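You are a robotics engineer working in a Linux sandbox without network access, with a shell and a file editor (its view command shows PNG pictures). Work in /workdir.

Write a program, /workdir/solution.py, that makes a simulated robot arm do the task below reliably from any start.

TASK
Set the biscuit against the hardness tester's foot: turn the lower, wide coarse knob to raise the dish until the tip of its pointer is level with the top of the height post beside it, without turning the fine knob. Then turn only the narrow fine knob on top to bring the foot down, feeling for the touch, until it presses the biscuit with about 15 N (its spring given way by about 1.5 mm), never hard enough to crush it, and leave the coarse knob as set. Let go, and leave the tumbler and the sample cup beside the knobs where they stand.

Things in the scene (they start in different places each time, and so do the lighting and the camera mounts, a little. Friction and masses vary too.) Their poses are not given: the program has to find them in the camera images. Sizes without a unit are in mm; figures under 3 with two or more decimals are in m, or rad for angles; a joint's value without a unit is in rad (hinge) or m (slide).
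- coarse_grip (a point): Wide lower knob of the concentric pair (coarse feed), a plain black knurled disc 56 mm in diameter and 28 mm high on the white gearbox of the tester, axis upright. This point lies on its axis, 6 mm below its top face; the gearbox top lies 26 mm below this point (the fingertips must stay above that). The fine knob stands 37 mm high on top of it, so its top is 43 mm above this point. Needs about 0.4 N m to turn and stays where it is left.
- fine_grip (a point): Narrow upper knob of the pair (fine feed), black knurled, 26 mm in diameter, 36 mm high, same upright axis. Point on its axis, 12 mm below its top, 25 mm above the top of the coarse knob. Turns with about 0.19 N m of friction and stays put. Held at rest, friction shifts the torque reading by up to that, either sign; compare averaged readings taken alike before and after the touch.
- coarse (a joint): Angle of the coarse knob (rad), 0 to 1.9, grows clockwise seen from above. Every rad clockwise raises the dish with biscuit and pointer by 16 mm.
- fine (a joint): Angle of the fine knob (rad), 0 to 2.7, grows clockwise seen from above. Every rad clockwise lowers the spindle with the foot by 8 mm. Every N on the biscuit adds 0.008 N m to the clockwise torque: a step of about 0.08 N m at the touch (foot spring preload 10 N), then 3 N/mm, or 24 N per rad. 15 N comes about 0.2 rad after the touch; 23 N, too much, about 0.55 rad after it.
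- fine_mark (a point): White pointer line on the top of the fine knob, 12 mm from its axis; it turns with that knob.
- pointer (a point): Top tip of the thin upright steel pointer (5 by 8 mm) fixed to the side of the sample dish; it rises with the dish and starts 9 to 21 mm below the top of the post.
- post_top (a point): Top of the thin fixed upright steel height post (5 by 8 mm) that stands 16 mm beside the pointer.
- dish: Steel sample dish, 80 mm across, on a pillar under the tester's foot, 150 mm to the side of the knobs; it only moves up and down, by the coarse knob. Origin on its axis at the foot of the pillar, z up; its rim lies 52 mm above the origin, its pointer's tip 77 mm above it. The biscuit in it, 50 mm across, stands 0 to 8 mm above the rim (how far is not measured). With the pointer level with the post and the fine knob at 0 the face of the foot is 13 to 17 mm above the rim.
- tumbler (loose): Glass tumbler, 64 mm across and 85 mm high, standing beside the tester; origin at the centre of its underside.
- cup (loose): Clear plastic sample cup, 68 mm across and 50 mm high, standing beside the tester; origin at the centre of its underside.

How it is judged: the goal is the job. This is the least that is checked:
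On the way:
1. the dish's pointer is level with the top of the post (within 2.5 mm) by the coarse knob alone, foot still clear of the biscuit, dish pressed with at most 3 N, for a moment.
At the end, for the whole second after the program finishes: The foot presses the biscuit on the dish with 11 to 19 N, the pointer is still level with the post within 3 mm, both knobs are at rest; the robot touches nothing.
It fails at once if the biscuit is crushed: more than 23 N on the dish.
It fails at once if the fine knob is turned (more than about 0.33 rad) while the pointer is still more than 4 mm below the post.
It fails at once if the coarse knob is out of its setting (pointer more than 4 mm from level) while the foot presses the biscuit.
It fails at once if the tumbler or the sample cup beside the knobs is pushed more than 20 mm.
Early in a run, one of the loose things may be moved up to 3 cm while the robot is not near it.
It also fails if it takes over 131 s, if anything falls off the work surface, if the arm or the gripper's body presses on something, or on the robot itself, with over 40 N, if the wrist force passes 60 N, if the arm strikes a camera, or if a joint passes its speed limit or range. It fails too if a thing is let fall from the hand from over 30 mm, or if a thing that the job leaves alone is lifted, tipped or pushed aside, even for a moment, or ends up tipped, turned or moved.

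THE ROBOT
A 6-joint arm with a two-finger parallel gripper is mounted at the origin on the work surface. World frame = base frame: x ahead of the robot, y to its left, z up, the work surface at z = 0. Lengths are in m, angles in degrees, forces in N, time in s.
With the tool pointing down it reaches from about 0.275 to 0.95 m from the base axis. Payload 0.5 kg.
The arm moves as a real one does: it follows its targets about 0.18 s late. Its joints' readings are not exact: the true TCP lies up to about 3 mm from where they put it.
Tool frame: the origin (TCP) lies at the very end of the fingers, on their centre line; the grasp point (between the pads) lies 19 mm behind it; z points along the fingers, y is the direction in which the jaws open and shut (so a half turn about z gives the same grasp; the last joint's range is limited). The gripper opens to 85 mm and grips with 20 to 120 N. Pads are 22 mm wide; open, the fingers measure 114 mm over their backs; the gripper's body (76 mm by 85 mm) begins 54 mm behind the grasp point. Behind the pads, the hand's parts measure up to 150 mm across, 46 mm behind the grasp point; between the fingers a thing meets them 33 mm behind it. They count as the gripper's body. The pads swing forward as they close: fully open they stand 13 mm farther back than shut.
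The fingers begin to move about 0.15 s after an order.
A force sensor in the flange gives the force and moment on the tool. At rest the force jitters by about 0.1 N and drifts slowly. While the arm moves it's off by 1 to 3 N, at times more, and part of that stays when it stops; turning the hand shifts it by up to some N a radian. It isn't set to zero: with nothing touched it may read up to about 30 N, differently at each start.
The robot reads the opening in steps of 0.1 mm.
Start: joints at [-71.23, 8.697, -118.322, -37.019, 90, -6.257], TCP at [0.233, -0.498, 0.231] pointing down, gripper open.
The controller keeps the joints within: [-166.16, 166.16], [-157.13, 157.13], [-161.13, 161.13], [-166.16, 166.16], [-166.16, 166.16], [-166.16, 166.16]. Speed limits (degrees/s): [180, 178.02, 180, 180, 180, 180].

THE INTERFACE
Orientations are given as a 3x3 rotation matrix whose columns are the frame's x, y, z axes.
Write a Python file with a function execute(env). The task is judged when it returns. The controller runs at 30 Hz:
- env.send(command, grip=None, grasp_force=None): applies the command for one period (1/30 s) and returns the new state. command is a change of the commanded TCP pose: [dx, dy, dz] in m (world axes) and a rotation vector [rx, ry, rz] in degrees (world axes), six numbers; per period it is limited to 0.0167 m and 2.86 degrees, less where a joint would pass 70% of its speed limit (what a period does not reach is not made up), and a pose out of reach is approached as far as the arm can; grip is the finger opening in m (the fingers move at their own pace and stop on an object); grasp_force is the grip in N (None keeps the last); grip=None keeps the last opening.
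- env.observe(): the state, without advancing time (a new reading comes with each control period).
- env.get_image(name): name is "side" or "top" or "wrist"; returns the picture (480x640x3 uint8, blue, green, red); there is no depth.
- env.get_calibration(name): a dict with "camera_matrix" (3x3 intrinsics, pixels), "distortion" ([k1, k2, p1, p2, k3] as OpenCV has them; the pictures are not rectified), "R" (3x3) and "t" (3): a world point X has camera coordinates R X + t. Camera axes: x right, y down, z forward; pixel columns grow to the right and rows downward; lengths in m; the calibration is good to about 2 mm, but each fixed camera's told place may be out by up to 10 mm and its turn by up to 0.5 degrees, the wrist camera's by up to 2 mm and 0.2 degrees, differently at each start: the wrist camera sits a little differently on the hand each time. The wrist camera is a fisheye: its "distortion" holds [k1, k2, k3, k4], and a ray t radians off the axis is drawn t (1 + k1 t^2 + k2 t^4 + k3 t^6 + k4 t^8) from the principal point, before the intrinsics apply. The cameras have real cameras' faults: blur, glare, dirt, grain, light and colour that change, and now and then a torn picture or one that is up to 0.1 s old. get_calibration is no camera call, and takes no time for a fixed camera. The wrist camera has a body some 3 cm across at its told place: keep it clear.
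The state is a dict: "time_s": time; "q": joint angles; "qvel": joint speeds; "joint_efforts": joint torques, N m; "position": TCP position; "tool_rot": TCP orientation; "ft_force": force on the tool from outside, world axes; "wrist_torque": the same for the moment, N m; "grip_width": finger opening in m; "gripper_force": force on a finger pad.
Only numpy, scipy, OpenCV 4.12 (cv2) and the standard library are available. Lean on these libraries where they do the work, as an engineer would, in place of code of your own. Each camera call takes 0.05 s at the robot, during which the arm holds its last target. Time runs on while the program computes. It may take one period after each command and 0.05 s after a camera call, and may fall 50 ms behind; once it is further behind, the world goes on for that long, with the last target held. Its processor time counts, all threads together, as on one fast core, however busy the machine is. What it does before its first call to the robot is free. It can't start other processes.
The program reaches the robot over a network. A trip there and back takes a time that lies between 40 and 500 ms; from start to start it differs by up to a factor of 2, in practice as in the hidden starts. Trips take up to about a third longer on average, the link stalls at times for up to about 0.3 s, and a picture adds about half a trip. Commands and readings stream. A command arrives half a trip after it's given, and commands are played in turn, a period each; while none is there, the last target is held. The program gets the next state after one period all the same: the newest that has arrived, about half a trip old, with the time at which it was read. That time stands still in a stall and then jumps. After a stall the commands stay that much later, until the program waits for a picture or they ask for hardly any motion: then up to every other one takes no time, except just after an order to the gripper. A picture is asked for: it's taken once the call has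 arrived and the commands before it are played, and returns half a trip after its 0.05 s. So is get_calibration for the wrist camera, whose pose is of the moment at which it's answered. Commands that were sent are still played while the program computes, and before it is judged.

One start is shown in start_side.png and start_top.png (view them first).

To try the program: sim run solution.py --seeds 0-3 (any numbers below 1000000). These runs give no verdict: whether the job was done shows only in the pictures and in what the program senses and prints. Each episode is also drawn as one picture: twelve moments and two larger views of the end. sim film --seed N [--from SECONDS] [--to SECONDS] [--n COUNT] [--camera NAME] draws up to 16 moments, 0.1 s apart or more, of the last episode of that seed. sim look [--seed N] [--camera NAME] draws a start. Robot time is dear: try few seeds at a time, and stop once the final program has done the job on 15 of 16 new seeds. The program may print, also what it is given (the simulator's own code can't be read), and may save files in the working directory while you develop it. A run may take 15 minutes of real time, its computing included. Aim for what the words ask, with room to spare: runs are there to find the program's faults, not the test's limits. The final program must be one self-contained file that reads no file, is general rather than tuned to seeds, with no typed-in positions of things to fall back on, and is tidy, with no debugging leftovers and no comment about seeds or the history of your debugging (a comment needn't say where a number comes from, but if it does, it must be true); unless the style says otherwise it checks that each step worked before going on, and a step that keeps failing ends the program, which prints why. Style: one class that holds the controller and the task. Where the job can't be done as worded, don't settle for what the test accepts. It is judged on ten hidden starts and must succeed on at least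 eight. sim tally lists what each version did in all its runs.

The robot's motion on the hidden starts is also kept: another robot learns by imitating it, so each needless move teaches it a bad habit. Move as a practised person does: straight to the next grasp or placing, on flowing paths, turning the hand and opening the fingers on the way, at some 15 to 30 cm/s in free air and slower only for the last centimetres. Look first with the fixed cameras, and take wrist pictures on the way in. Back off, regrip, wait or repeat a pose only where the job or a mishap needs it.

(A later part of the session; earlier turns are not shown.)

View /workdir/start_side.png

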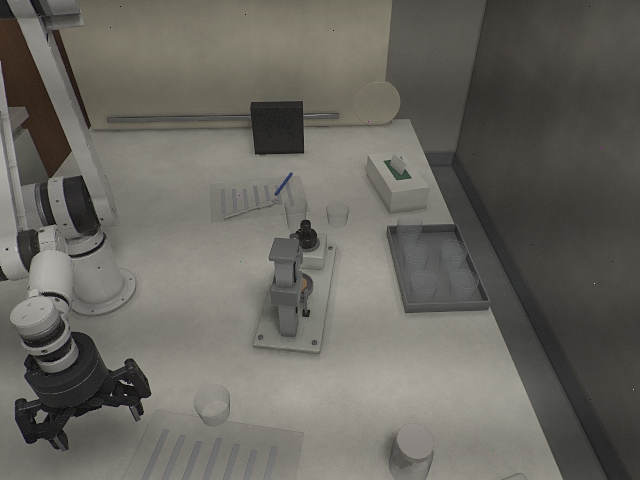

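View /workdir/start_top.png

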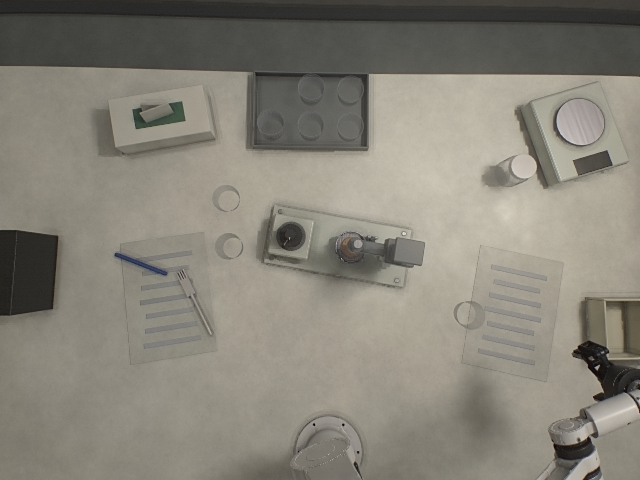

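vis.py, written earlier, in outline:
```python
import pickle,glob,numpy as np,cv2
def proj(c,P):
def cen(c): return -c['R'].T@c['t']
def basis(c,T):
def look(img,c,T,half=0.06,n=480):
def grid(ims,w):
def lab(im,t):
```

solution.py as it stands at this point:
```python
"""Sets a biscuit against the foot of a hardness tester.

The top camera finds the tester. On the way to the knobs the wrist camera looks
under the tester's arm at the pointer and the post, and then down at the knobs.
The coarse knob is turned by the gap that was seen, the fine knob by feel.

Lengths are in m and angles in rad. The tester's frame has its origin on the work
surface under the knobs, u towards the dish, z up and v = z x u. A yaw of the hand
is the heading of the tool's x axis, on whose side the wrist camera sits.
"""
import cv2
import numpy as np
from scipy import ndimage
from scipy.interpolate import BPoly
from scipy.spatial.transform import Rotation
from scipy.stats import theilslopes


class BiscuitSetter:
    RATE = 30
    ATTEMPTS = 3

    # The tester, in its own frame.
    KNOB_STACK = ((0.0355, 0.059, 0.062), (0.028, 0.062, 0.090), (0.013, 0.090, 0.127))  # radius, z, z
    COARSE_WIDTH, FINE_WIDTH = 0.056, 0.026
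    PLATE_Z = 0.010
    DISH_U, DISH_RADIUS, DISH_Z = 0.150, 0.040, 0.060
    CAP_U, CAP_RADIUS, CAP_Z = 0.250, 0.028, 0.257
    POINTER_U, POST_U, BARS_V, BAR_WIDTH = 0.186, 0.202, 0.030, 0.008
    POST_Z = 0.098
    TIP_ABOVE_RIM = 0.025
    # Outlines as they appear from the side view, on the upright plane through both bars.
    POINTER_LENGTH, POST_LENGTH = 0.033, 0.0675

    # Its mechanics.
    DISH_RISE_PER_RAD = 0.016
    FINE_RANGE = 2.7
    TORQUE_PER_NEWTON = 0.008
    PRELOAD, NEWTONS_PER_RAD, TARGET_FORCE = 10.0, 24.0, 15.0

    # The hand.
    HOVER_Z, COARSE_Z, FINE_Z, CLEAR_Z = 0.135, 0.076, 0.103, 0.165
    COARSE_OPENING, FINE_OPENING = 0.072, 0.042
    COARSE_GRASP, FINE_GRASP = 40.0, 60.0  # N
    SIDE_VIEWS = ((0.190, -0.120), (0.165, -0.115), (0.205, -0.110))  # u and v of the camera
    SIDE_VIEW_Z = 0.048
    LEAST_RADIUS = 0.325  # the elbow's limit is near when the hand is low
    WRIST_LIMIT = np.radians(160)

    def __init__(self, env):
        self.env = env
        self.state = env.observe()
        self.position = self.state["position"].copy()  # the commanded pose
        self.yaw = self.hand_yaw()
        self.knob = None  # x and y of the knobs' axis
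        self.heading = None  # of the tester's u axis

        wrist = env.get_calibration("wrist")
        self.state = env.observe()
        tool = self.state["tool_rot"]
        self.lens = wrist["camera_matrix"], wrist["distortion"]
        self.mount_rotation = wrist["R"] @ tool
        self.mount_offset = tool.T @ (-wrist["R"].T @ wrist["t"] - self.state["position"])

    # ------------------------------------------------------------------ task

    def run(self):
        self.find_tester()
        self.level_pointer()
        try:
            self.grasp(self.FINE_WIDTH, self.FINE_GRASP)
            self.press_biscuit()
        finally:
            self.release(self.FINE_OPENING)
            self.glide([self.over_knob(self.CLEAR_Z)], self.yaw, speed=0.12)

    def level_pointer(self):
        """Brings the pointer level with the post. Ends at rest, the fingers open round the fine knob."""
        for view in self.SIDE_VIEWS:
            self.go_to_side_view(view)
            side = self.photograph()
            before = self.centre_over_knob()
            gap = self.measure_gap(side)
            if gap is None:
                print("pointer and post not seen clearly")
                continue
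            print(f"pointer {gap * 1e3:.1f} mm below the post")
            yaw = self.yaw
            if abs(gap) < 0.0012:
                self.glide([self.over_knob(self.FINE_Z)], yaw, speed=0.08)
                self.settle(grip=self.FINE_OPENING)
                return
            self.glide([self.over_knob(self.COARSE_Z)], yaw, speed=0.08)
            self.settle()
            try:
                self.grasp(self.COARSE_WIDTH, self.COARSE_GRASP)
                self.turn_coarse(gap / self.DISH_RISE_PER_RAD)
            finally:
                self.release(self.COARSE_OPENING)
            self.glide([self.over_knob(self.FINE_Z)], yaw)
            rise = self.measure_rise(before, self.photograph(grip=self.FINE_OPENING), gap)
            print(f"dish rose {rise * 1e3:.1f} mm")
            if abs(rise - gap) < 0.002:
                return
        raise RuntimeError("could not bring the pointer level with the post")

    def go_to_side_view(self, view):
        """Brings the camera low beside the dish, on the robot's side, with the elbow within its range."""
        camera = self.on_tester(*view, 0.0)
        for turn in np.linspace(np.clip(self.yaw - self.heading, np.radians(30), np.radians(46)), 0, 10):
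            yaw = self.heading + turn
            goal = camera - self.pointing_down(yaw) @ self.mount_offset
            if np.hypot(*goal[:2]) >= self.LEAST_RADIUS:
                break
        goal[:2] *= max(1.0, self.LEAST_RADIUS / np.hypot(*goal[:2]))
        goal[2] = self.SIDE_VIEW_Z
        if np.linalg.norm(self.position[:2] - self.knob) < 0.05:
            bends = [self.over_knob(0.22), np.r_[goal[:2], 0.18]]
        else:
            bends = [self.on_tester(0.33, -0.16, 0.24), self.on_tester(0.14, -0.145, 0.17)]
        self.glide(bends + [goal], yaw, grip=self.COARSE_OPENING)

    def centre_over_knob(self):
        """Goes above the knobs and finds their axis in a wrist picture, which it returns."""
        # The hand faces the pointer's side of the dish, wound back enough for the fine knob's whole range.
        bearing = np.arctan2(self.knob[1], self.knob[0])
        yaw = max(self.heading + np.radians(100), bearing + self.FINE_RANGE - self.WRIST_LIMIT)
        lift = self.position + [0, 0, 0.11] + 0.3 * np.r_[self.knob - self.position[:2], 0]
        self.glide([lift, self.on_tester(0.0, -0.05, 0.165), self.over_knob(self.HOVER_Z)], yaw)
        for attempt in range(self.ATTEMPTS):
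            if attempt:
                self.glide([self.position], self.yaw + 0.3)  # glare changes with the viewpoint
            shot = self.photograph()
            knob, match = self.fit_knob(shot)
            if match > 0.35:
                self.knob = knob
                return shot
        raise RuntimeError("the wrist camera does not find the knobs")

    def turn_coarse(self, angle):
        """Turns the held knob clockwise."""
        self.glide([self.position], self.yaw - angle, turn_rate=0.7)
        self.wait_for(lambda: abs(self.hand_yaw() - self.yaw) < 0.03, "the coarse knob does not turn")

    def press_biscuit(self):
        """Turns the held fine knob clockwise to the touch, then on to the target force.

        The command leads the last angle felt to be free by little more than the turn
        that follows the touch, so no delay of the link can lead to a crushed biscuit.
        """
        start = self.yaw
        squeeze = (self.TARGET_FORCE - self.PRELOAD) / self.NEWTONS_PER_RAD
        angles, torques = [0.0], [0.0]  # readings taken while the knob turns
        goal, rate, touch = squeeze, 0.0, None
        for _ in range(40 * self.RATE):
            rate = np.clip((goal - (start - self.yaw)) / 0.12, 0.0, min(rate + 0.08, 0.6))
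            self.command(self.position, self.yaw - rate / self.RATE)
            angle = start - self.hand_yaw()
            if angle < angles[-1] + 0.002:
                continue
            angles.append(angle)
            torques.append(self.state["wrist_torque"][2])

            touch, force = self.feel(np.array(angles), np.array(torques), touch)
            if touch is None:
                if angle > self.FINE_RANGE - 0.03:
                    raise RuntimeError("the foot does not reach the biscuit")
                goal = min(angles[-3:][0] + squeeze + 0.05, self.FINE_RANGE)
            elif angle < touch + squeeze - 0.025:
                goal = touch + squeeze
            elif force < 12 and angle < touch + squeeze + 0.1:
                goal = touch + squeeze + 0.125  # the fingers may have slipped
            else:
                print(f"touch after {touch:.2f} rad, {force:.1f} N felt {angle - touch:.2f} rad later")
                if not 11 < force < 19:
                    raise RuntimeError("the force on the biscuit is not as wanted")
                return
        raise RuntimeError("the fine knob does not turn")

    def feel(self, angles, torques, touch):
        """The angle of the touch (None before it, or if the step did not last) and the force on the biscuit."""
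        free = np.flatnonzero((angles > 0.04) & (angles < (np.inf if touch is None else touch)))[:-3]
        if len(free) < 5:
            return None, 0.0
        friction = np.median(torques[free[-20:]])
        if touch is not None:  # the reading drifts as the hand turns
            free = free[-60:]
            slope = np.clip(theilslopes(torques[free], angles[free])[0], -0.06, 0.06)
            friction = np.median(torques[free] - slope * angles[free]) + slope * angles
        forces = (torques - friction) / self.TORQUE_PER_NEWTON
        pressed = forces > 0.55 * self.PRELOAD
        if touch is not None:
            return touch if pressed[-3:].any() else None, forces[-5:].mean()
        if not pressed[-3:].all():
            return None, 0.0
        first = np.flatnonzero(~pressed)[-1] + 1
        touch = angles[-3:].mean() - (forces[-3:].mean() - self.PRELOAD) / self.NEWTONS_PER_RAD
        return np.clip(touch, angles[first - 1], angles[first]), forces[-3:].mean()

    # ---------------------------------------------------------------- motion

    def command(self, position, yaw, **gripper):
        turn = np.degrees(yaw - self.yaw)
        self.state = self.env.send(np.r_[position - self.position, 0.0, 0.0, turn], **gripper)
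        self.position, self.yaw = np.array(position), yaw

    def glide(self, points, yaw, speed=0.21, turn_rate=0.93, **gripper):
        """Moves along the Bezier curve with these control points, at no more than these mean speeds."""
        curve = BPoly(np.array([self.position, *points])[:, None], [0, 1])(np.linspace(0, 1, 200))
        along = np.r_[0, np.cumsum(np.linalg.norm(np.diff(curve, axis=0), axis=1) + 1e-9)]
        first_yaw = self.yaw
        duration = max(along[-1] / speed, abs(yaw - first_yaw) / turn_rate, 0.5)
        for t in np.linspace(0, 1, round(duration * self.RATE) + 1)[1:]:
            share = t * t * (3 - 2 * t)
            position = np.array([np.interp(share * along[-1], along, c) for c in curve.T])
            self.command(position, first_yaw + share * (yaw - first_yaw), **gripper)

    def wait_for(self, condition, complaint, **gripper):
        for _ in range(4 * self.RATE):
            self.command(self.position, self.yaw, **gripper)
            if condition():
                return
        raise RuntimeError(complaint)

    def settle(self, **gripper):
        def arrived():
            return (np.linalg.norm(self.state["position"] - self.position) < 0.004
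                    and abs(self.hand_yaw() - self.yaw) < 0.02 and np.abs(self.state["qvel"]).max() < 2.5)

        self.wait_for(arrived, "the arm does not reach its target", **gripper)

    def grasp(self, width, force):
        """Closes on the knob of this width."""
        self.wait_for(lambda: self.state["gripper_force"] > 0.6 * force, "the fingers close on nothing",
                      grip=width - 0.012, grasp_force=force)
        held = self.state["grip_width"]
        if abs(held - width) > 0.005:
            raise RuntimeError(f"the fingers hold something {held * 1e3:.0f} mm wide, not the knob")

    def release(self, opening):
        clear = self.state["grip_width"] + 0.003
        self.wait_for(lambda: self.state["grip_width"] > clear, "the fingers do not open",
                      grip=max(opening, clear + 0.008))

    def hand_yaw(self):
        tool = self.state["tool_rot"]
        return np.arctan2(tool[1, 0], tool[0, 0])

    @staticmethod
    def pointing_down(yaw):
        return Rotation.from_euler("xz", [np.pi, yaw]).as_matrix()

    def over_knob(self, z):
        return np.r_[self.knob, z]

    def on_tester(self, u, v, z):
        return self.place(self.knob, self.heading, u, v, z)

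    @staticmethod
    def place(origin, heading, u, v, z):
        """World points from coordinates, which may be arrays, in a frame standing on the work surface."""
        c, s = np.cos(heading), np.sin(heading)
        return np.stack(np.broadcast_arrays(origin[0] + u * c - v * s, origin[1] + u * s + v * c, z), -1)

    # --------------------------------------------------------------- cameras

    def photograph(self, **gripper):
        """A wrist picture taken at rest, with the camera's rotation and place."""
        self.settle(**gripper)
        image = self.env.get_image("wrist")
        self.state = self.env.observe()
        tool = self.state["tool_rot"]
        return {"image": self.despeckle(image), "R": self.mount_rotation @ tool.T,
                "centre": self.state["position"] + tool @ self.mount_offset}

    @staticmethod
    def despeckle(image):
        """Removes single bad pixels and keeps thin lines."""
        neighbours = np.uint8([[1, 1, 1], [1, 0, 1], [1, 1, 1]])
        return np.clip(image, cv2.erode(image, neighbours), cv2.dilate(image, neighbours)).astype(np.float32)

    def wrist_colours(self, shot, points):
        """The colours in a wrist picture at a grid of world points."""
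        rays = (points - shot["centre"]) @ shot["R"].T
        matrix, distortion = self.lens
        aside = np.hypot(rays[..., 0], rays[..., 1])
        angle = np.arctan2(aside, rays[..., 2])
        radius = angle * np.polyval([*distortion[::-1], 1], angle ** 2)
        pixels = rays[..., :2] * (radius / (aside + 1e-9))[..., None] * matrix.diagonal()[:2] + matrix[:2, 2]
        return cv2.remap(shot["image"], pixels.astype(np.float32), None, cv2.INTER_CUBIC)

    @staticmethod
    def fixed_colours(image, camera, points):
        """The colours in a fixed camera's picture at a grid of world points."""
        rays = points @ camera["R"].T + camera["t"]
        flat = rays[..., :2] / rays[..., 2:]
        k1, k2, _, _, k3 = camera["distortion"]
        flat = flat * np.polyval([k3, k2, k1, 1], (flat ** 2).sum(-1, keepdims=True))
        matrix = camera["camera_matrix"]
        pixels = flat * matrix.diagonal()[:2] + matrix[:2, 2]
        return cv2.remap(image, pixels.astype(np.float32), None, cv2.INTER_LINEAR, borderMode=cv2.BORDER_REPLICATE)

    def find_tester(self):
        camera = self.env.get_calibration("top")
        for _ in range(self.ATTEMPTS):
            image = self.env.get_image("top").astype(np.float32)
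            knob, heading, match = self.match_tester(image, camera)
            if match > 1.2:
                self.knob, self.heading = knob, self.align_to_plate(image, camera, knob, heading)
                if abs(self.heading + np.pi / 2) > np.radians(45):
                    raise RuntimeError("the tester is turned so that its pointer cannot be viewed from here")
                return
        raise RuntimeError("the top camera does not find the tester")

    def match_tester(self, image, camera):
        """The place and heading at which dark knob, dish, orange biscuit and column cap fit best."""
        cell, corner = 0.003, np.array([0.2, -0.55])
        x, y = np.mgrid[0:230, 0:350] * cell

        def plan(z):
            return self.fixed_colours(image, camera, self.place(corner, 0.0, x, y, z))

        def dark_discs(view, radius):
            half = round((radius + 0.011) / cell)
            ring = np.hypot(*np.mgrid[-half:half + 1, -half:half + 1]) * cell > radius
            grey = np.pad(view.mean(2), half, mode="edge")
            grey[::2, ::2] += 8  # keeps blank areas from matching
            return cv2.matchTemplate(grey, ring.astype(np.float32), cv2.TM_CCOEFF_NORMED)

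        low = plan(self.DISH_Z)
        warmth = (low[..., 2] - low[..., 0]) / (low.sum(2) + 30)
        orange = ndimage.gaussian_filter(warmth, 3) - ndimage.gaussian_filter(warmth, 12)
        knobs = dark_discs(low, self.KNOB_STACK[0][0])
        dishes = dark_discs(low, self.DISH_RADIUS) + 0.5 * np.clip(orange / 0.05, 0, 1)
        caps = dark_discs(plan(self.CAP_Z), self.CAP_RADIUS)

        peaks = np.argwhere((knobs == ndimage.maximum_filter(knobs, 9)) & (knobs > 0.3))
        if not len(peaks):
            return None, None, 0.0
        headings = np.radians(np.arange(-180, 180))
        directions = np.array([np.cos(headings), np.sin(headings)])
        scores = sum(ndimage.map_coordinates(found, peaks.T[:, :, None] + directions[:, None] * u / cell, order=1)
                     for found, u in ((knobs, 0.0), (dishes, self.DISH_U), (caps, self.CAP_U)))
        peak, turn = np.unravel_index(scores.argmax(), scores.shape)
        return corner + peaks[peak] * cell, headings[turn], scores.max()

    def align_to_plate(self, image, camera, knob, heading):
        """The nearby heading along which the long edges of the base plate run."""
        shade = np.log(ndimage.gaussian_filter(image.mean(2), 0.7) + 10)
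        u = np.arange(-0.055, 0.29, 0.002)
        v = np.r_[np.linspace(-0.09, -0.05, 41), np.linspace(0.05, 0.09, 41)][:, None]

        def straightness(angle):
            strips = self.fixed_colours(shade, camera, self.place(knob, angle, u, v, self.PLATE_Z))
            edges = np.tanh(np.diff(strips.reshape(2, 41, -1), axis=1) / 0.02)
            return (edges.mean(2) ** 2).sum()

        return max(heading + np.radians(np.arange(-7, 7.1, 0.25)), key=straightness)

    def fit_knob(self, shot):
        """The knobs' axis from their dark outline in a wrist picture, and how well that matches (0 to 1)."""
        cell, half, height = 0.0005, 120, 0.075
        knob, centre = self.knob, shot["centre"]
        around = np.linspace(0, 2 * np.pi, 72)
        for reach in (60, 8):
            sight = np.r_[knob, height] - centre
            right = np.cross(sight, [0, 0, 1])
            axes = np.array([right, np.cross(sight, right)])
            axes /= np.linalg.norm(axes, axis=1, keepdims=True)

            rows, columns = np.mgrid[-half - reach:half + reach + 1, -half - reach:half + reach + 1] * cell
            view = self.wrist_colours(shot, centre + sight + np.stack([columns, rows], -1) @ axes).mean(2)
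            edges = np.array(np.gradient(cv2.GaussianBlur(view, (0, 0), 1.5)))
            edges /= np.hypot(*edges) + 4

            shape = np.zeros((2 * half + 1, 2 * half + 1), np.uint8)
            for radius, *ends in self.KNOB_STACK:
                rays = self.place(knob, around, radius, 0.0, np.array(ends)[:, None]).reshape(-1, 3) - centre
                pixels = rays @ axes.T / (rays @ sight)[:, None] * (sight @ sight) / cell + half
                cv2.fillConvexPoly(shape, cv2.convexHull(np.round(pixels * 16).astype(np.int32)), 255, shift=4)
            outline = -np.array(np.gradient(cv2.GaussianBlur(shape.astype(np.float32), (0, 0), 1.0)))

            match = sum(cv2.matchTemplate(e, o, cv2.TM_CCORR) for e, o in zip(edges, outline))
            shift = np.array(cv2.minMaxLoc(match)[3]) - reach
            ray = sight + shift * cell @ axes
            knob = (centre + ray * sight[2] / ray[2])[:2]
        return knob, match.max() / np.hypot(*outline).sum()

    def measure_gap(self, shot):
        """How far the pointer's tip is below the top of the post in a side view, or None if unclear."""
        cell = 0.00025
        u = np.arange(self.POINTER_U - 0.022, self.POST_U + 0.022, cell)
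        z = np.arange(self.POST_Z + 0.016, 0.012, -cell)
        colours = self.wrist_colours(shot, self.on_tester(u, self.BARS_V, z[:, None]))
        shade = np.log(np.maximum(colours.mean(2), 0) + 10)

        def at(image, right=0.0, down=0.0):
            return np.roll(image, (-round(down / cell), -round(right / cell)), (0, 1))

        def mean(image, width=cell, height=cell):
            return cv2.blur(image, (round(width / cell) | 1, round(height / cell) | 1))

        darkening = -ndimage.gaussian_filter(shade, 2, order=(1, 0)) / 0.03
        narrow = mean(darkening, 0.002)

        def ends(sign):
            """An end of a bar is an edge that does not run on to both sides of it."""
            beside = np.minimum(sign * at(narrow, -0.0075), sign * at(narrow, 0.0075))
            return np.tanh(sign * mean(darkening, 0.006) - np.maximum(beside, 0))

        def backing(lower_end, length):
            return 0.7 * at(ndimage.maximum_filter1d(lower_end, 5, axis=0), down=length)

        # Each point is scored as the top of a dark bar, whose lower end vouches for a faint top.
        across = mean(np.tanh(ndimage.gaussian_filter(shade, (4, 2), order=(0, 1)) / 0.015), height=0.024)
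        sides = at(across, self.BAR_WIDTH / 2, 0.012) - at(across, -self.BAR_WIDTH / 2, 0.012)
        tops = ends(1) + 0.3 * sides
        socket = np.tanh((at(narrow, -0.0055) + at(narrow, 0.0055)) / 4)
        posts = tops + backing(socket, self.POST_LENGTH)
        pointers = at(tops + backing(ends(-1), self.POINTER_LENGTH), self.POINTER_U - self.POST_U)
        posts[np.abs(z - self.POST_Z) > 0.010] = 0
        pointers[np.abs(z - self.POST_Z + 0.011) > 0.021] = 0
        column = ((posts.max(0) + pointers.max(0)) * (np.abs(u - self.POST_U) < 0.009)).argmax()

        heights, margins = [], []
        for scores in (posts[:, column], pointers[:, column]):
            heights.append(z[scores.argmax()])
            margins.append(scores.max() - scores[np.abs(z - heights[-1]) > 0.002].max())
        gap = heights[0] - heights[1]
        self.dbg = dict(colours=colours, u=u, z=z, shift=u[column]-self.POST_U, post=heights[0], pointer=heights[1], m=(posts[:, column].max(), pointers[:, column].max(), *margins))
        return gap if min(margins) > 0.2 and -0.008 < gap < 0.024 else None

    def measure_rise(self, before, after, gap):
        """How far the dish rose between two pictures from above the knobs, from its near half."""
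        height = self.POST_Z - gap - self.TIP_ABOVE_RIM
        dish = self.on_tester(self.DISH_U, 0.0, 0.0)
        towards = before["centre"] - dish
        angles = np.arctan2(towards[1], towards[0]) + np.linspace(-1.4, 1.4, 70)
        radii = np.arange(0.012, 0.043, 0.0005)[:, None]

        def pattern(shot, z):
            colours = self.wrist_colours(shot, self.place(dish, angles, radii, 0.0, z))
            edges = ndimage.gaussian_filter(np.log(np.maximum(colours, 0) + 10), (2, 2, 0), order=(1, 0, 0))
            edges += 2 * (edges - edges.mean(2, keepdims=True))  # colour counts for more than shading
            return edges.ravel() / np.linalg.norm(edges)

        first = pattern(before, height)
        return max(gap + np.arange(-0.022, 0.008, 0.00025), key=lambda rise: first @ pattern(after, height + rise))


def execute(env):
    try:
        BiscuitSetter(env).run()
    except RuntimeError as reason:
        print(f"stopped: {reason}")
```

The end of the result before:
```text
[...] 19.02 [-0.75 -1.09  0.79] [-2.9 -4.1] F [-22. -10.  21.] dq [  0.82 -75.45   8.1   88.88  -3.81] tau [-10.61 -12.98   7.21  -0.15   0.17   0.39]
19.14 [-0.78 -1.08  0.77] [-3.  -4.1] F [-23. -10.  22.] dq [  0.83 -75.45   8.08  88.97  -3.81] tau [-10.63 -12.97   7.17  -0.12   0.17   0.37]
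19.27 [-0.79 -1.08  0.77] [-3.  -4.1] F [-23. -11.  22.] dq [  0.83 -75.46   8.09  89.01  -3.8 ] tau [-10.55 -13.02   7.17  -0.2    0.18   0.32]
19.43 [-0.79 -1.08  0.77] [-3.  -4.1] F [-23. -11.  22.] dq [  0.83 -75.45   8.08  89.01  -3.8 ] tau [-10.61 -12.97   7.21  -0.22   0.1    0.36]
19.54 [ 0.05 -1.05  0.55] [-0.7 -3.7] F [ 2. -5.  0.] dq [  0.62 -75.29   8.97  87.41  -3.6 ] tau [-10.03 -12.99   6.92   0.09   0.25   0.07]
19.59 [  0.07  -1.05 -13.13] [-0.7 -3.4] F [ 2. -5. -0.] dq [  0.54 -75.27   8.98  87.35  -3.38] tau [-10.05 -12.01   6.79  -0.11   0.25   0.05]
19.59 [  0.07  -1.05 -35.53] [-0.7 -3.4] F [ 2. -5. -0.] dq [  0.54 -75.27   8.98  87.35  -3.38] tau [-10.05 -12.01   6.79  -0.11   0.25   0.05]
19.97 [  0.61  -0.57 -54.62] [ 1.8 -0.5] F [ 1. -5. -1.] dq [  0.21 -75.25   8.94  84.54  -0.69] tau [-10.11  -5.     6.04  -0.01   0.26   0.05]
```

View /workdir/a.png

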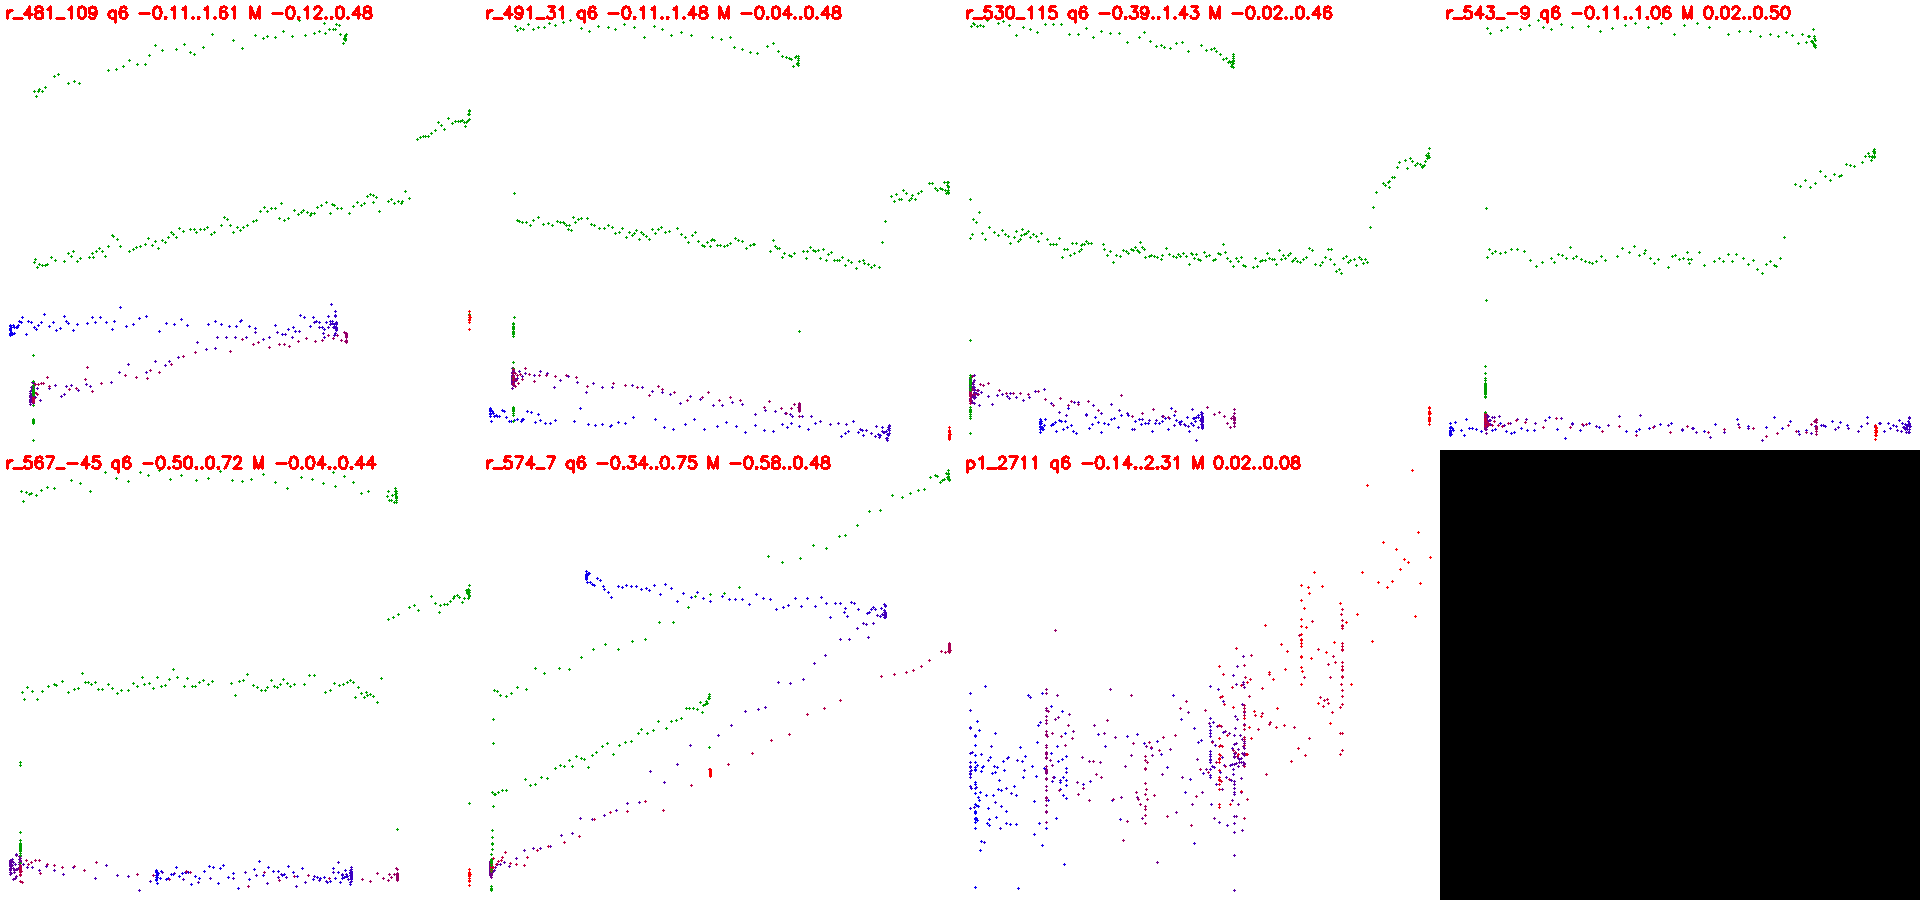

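```bash
cd /workdir; cat > fing.py <<'E'
from vis import *
from solution import BiscuitSetter as B
ims=[]
for f in sorted(glob.glob('d/r_*')):
    o=pickle.load(open(f,'rb'));b=B.__new__(B);b.lens=o['lens']
    for s in o['shots'][:2]:
        st=s['s'];s=dict(s,image=s['image'].astype(np.float32))
        y=np.arange(-.06,.06,.00015);z=np.arange(.02,-.04,-.00015)
        P=np.stack(np.broadcast_arrays(.011,y[None],z[:,None]),-1)@st['tool_rot'].T+st['position']
        w=np.clip(b.wrist_colours(s,P),0,255).astype(np.uint8);w=(255*(w/255.)**.6).astype(np.uint8)
        for yy in(-.036,.036,-.043,.043): w[::4,int((yy+.06)/.00015)]=(0,0,255)
        for zz in(0,-.01): w[int((.02-zz)/.00015),::4]=(0,0,255)
        ims.append(lab(w,f+' %.1f'%(st['grip_width']*1e3)))
cv2.imwrite('a.png',grid(ims[:10],2))
E
python3 fing.py
```

View /workdir/a.png

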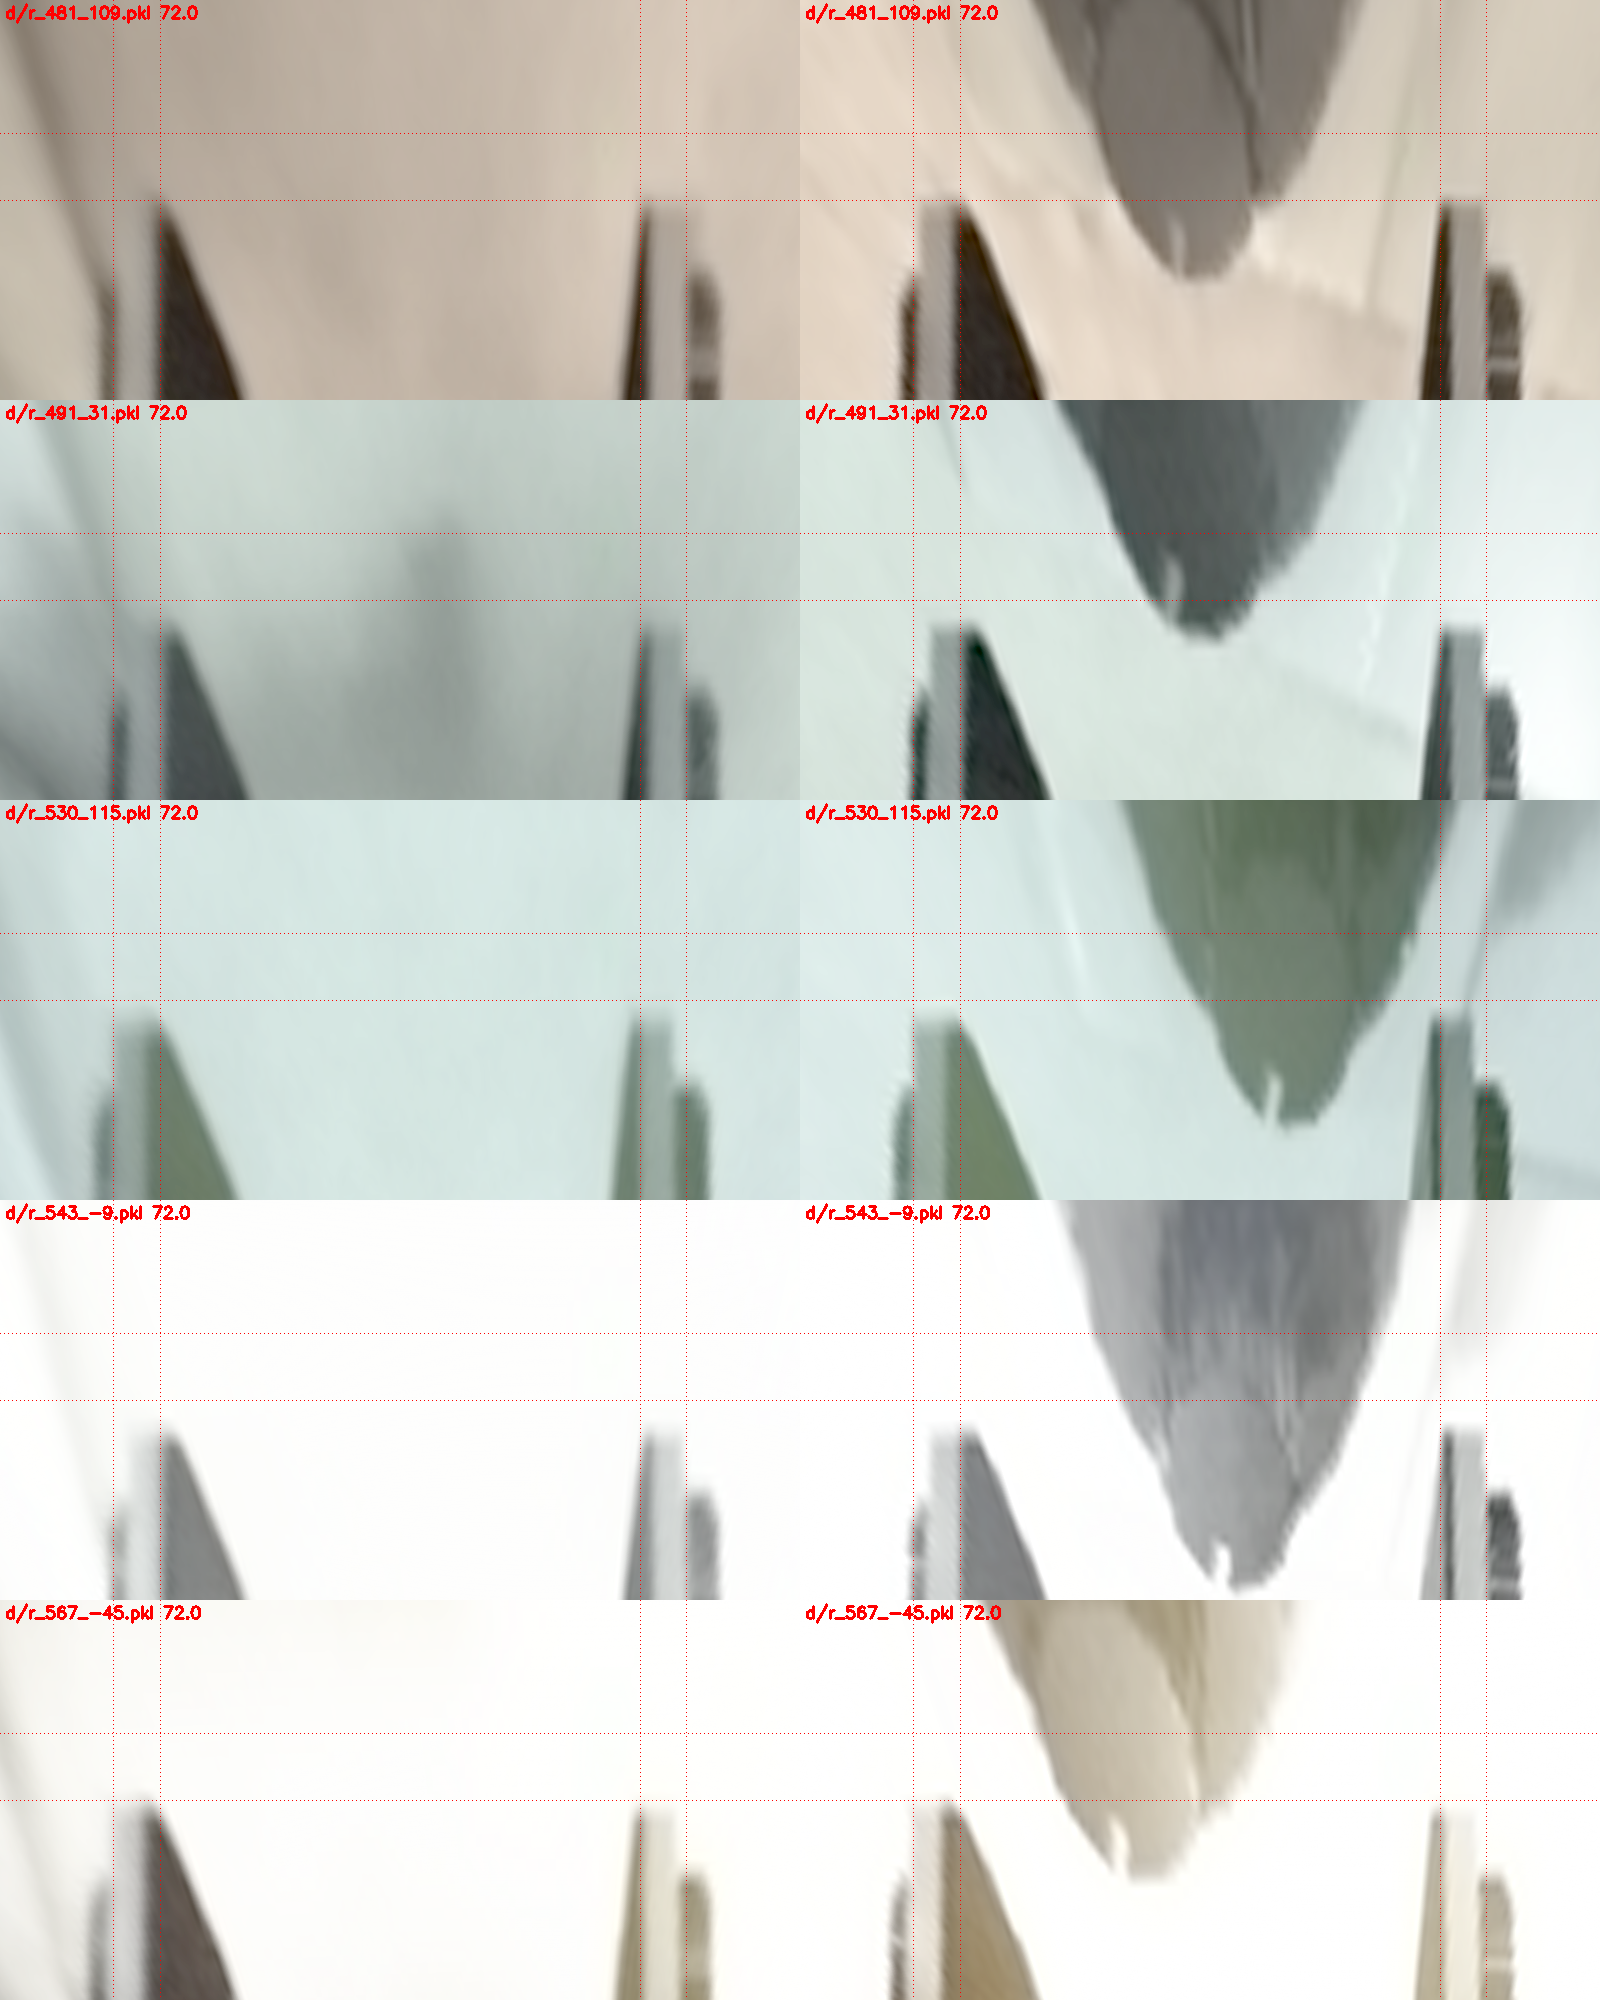

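```bash
cd /workdir; python3 - <<'E'
s=open('solution.py').read()
def rep(a,b,new):
    global s
    i=s.index(a);j=s.index(b,i);s=s[:i]+new+s[j:]
def sub(a,b):
    global s
    assert s.count(a)==1,a;s=s.replace(a,b)
sub('''    COARSE_GRASP, FINE_GRASP = 40.0, 60.0  # N
''','''    COARSE_GRASP, FINE_GRASP = 40.0, 60.0  # N
    PAD_WIDTH, PAD_THICKNESS, PAD_ENDS = 0.022, 0.0065, (-0.0125, -0.045)  # ends in tool z at COARSE_OPENING
    WIND_UP = 0.025  # the fingers twist by this much while the torque steps up
''')
sub('''        self.knob = None  #''','''        self.idle_force = None  # while a knob is held: the upward force read before the grasp
        self.give = 0.0  # how far the hand has given way upward, on top of the commanded pose
        self.knob = None  #''')
sub("before = self.centre_over_knob()","before = self.centre_over_knob(side)")
sub("def centre_over_knob(self):","def centre_over_knob(self, earlier):")
sub('''            shot = self.photograph()
            knob, match''','''            shot = self.photograph()
            self.calibrate_mount(shot, earlier)
            knob, match''')
rep('    def turn_coarse','    # ---------------------------------------------------------------- motion','''    def turn_coarse(self, angle):
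        """Turns the held knob clockwise."""
        self.glide([self.position], self.yaw - angle, turn_rate=0.6)
        self.wait_for(lambda: abs(self.hand_yaw() - self.yaw) < 0.03, "the coarse knob does not turn")

    def press_biscuit(self):
        """Turns the held fine knob clockwise to the touch, then on to the target force.

        Until the touch is felt it is taken to lie just beyond the newest reading. The command
        never runs further ahead than that allows, so no delay of the link can crush the biscuit.
        """
        start = self.yaw
        squeeze = (self.TARGET_FORCE - self.PRELOAD) / self.NEWTONS_PER_RAD
        angles, torques = [], []  # readings taken while the knob turns
        touch, rate, turned = 0.0, 0.0, 0.03
        for _ in range(40 * self.RATE):
            goal = min(touch + squeeze, self.FINE_RANGE - 0.02)
            rate = np.clip((goal - (start - self.yaw)) / 0.12, 0.0, min(rate + 0.08, 0.6))
            self.turn_to(self.yaw - rate / self.RATE)
            if start - self.hand_yaw() < turned + 0.002:
                continue
            turned = start - self.hand_yaw()
            angles.append(turned)
            torques.append(self.state["wrist_torque"][2])
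            touch, force = self.feel(np.array(angles), np.array(torques))
            if turned > touch + squeeze - 0.025:
                print(f"touch after {touch:.2f} rad, {force:.1f} N felt {turned - touch:.2f} rad later")
                if not 11 < force < 19:
                    raise RuntimeError("the force on the biscuit is not as wanted")
                return
            if turned > self.FINE_RANGE - 0.04:
                raise RuntimeError("the fine knob is at the end of its range")
        raise RuntimeError("the fine knob does not turn")

    def feel(self, angles, torques):
        """The angle of the touch that best explains the latest readings, and the force they show now.

        Friction and the sensor's drift with the hand's turn make a sloping line, to which
        the biscuit adds a step and a ramp of known size.
        """
        recent = angles > angles[-1] - 0.75
        angles, torques = angles[recent], torques[recent]
        if angles[-1] - angles[0] < 0.15 or len(angles) < 8:
            return angles[-1], 0.0
        touches = np.arange(angles[-1] + self.WIND_UP, angles[0] + 0.1, -0.004)
        forces = np.interp(angles - touches[:, None], [-self.WIND_UP, 0, 1],
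                           [0, self.PRELOAD, self.PRELOAD + self.NEWTONS_PER_RAD])
        line = np.linalg.qr(np.vander(angles, 2))[0]
        off_line = np.eye(len(angles)) - line @ line.T
        felt, expected = torques @ off_line / self.TORQUE_PER_NEWTON, forces @ off_line
        best = ((felt - expected) ** 2).sum(1).argmin()
        scale = felt @ expected[best] / (expected[best] @ expected[best] + 1e-6)
        return touches[best], scale * forces[best, -1]

''')
sub("self.turn_to(self.yaw - rate / self.RATE)","self.command(self.position, self.yaw - rate / self.RATE)")
rep('    def command(self','    def glide','''    def command(self, position, yaw, **gripper):
        """One period. The arm is stiff, so a hand that holds a knob slowly gives way to upright force."""
        give = 0.0
        if self.idle_force is not None:
            push = self.state["ft_force"][2] - self.idle_force
            give = np.clip(self.give + 3e-5 * (push - np.clip(push, -4, 4)) / self.RATE, -0.003, 0.003)
        move = position - self.position + [0, 0, give - self.give]
        self.state = self.env.send(np.r_[move, 0.0, 0.0, np.degrees(yaw - self.yaw)], **gripper)
        self.position, self.yaw, self.give = np.array(position), yaw, give

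''')
sub('''        """Closes on the knob of this width."""
''','''        """Closes on the knob of this width."""
        self.idle_force = self.state["ft_force"][2]
''')
sub('''                      grip=max(opening, clear + 0.008))
''','''                      grip=max(opening, clear + 0.008))
        self.idle_force = None
''')
rep('    def photograph','    @staticmethod\n    def despeckle','''    def photograph(self, **gripper):
        """A wrist picture taken at rest, with the pose of the tool."""
        self.settle(**gripper)
        image = self.env.get_image("wrist")
        self.state = self.env.observe()
        return {"image": self.despeckle(image), "tcp": self.state["position"], "tool": self.state["tool_rot"]}

    def viewpoint(self, shot):
        return shot["tcp"] + shot["tool"] @ self.mount_offset

''')
sub('''(points - shot["centre"]) @ shot["R"].T''','''(points - self.viewpoint(shot)) @ shot["tool"] @ self.mount_rotation.T''')
sub('''before["centre"] - dish''','''self.viewpoint(before) - dish''')
rep('    def fit_knob','    def measure_gap','''    def match_outline(self, shot, target, bodies, reach):
        """Where dark convex bodies round a target appear in a wrist picture.

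        A body is its corner points and its darkness. Returns their shift across the line
        of sight, within reach, and how well the outline matches there (0 to 1).
        """
        cell, half, zoom = 0.0005, 120, 4
        margin = round(reach / cell)
        centre = self.viewpoint(shot)
        sight = target - centre
        right = np.cross(sight, [0, 0, 1])
        axes = np.array([right, np.cross(sight, right)])
        axes /= np.linalg.norm(axes, axis=1, keepdims=True)

        steps = np.arange(-half - margin, half + margin + 1) * cell
        view = self.wrist_colours(shot, target + np.stack(np.meshgrid(steps, steps), -1) @ axes).mean(2)
        edges = np.array(np.gradient(cv2.GaussianBlur(view, (0, 0), 1.5)))
        edges /= np.hypot(*edges) + 4

        shape = np.zeros((2 * half + 1, 2 * half + 1), np.uint8)
        for corners, darkness in bodies:
            rays = corners.reshape(-1, 3) - centre
            pixels = rays @ axes.T / (rays @ sight)[:, None] * (sight @ sight) / cell + half
            cv2.fillConvexPoly(shape, cv2.convexHull(np.round(pixels * 16).astype(np.int32)), darkness, shift=4)
        outline = -np.array(np.gradient(cv2.GaussianBlur(shape.astype(np.float32), (0, 0), 1.0)))

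        match = sum(cv2.matchTemplate(e, o, cv2.TM_CCORR) for e, o in zip(edges, outline))
        _, best, _, peak = cv2.minMaxLoc(cv2.resize(match, None, fx=zoom, fy=zoom, interpolation=cv2.INTER_CUBIC))
        return ((np.array(peak) + 0.5) / zoom - 0.5 - margin) * cell @ axes, best / np.hypot(*outline).sum()

    def calibrate_mount(self, shot, earlier):
        """Corrects the wrist camera's place on the hand by where it sees the pads in two pictures."""
        def box(*ys):
            corners = np.stack(np.meshgrid([-self.PAD_WIDTH / 2, self.PAD_WIDTH / 2], ys, self.PAD_ENDS), -1)
            return shot["tcp"] + corners @ shot["tool"].T

        face = self.COARSE_OPENING / 2
        pads = [(box(side * face, side * (face + self.PAD_THICKNESS)), 100) for side in (-1, 1)]
        faces = [(box(side * face), 255) for side in (-1, 1)]
        both = dict(shot, image=(shot["image"] + earlier["image"]) / 2)
        shift, match = self.match_outline(both, box(0.0).mean((0, 1, 2)), pads + faces, 0.004)
        self.dbg_mount = (shot["tool"].T @ shift * 1e3).round(2), round(float(match), 2)
        if match > 0.2 and np.linalg.norm(shift) < 0.0035:
            self.mount_offset = self.mount_offset - shot["tool"].T @ shift

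    def fit_knob(self, shot):
        """The knobs' axis in a wrist picture from above, and how well their outline matches."""
        knob, centre = self.knob, self.viewpoint(shot)
        around = np.linspace(0, 2 * np.pi, 72)
        for reach in (0.030, 0.004):
            stack = [(self.place(knob, around, radius, 0.0, np.array(ends)[:, None]), 255)
                     for radius, *ends in self.KNOB_STACK]
            middle = np.r_[knob, self.COARSE_Z]
            shift, match = self.match_outline(shot, middle, stack, reach)
            ray = middle + shift - centre
            knob = (centre + ray * (middle[2] - centre[2]) / ray[2])[:2]
        return knob, match

''')
sub("from scipy.stats import theilslopes\n","")
open('solution.py','w').write(s)
E
cat > off2.py <<'E'
from vis import *
from solution import BiscuitSetter as B
rng=np.random.default_rng(0)
for f in sorted(glob.glob('d/r_*')):
    o=pickle.load(open(f,'rb'));b=B.__new__(B);b.lens=o['lens'];S=o['shots'];s=S[0];st=s['s']
    if 'R' not in s: continue
    b.mount_rotation=s['R']@st['tool_rot'];m0=st['tool_rot'].T@(s['centre']-st['position'])
    S=[dict(image=s['image'].astype(np.float32),tcp=s['s']['position'],tool=s['s']['tool_rot']) for s in S]
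    b.knob=o['knob'];b.heading=o['heading'];out=[]
    for a,c in((0,0),(1,1),(1,0)):
        b.mount_offset=m0;b.calibrate_mount(S[a],S[c]);out.append(b.dbg_mount)
    k,q=b.fit_knob(S[1]);b.knob=k;g=b.measure_gap(S[0])
    print(f,out,'knob corr in tool',(S[1]['tool'].T@np.r_[k-o['knob'],0]*1e3).round(2),round(float(q),2),'gap',round(g,5),'rise',round(b.measure_rise(S[1],S[2],g),5))
    t0,t1=o['marks'][6][1],o['marks'][7][1];L=[l for l in o['log'] if t0<=l['time_s']<=t1+.2]
    y=np.array([np.arctan2(l['tool_rot'][1,0],l['tool_rot'][0,0]) for l in L]);A=[];T=[];last=.03;lead=[]
    for a,l in zip(y[0]-y,L):
        if a>last+.002: last=a;A.append(a);T.append(l['wrist_torque'][2]);t,F=b.feel(np.array(A),np.array(T));lead.append(t-a)
    print('    touch %.3f force %.1f at +%.2f'%(t,F,a-t),'worst false lead %.3f'%min([x for x,a in zip(lead,A) if a<t-.03]))
E
python3 off2.py
```

```text
d/r_481_109.pkl [(array([1.73, 0.37, 1.29]), 0.48), (array([1.4 , 0.42, 1.07]), 0.52), (array([1.4 , 0.42, 1.07]), 0.51)] knob corr in tool [-1.9  -0.65 -0.  ] 0.73 gap 0.0185 rise 0.01875
    touch 1.435 force 13.8 at +0.19 worst false lead 0.000
d/r_491_31.pkl [(array([0.79, 0.78, 0.7 ]), 0.46), (array([0.18, 0.75, 0.26]), 0.52), (array([0.4 , 0.68, 0.41]), 0.5)] knob corr in tool [-0.36 -0.64 -0.  ] 0.75 gap 0.01575 rise 0.01475
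    touch 1.286 force 14.7 at +0.21 worst false lead 0.000
d/r_530_115.pkl [(array([ 1.32, -0.89,  0.77]), 0.46), (array([ 1.42, -0.48,  0.92]), 0.44), (array([ 1.55, -0.58,  1.  ]), 0.45)] knob corr in tool [-1.99  0.76  0.  ] 0.73 gap 0.0165 rise 0.01675
    touch 1.601 force 15.0 at +0.21 worst false lead 0.000
d/r_543_-9.pkl [(array([0.37, 0.8 , 0.41]), 0.45), (array([1.03, 1.48, 1.  ]), 0.41), (array([1.19, 1.27, 1.07]), 0.42)] knob corr in tool [-1.96 -1.32 -0.  ] 0.76 gap 0.013 rise 0.01425
    touch 0.777 force 15.3 at +0.21 worst false lead 0.000
d/r_567_-45.pkl [(array([ 2.1 , -0.7 ,  1.36]), 0.48), (array([ 2.98, -0.48,  2.03]), 0.45), (array([ 2.49, -0.6 ,  1.66]), 0.47)] knob corr in tool [-3.04  0.03  0.  ] 0.68 gap 0.01575 rise 0.0165
    touch 0.977 force 14.6 at +0.21 worst false lead 0.000
d/r_574_7.pkl [(array([2.45, 0.81, 1.88]), 0.41), (array([1.77, 0.64, 1.36]), 0.46), (array([2.03, 0.83, 1.59]), 0.45)] knob corr in tool [-2.99 -0.86  0.  ] 0.74 gap 0.01725 rise 0.01675
    touch 0.533 force 0.0 at +-0.03 worst false lead 0.000
```

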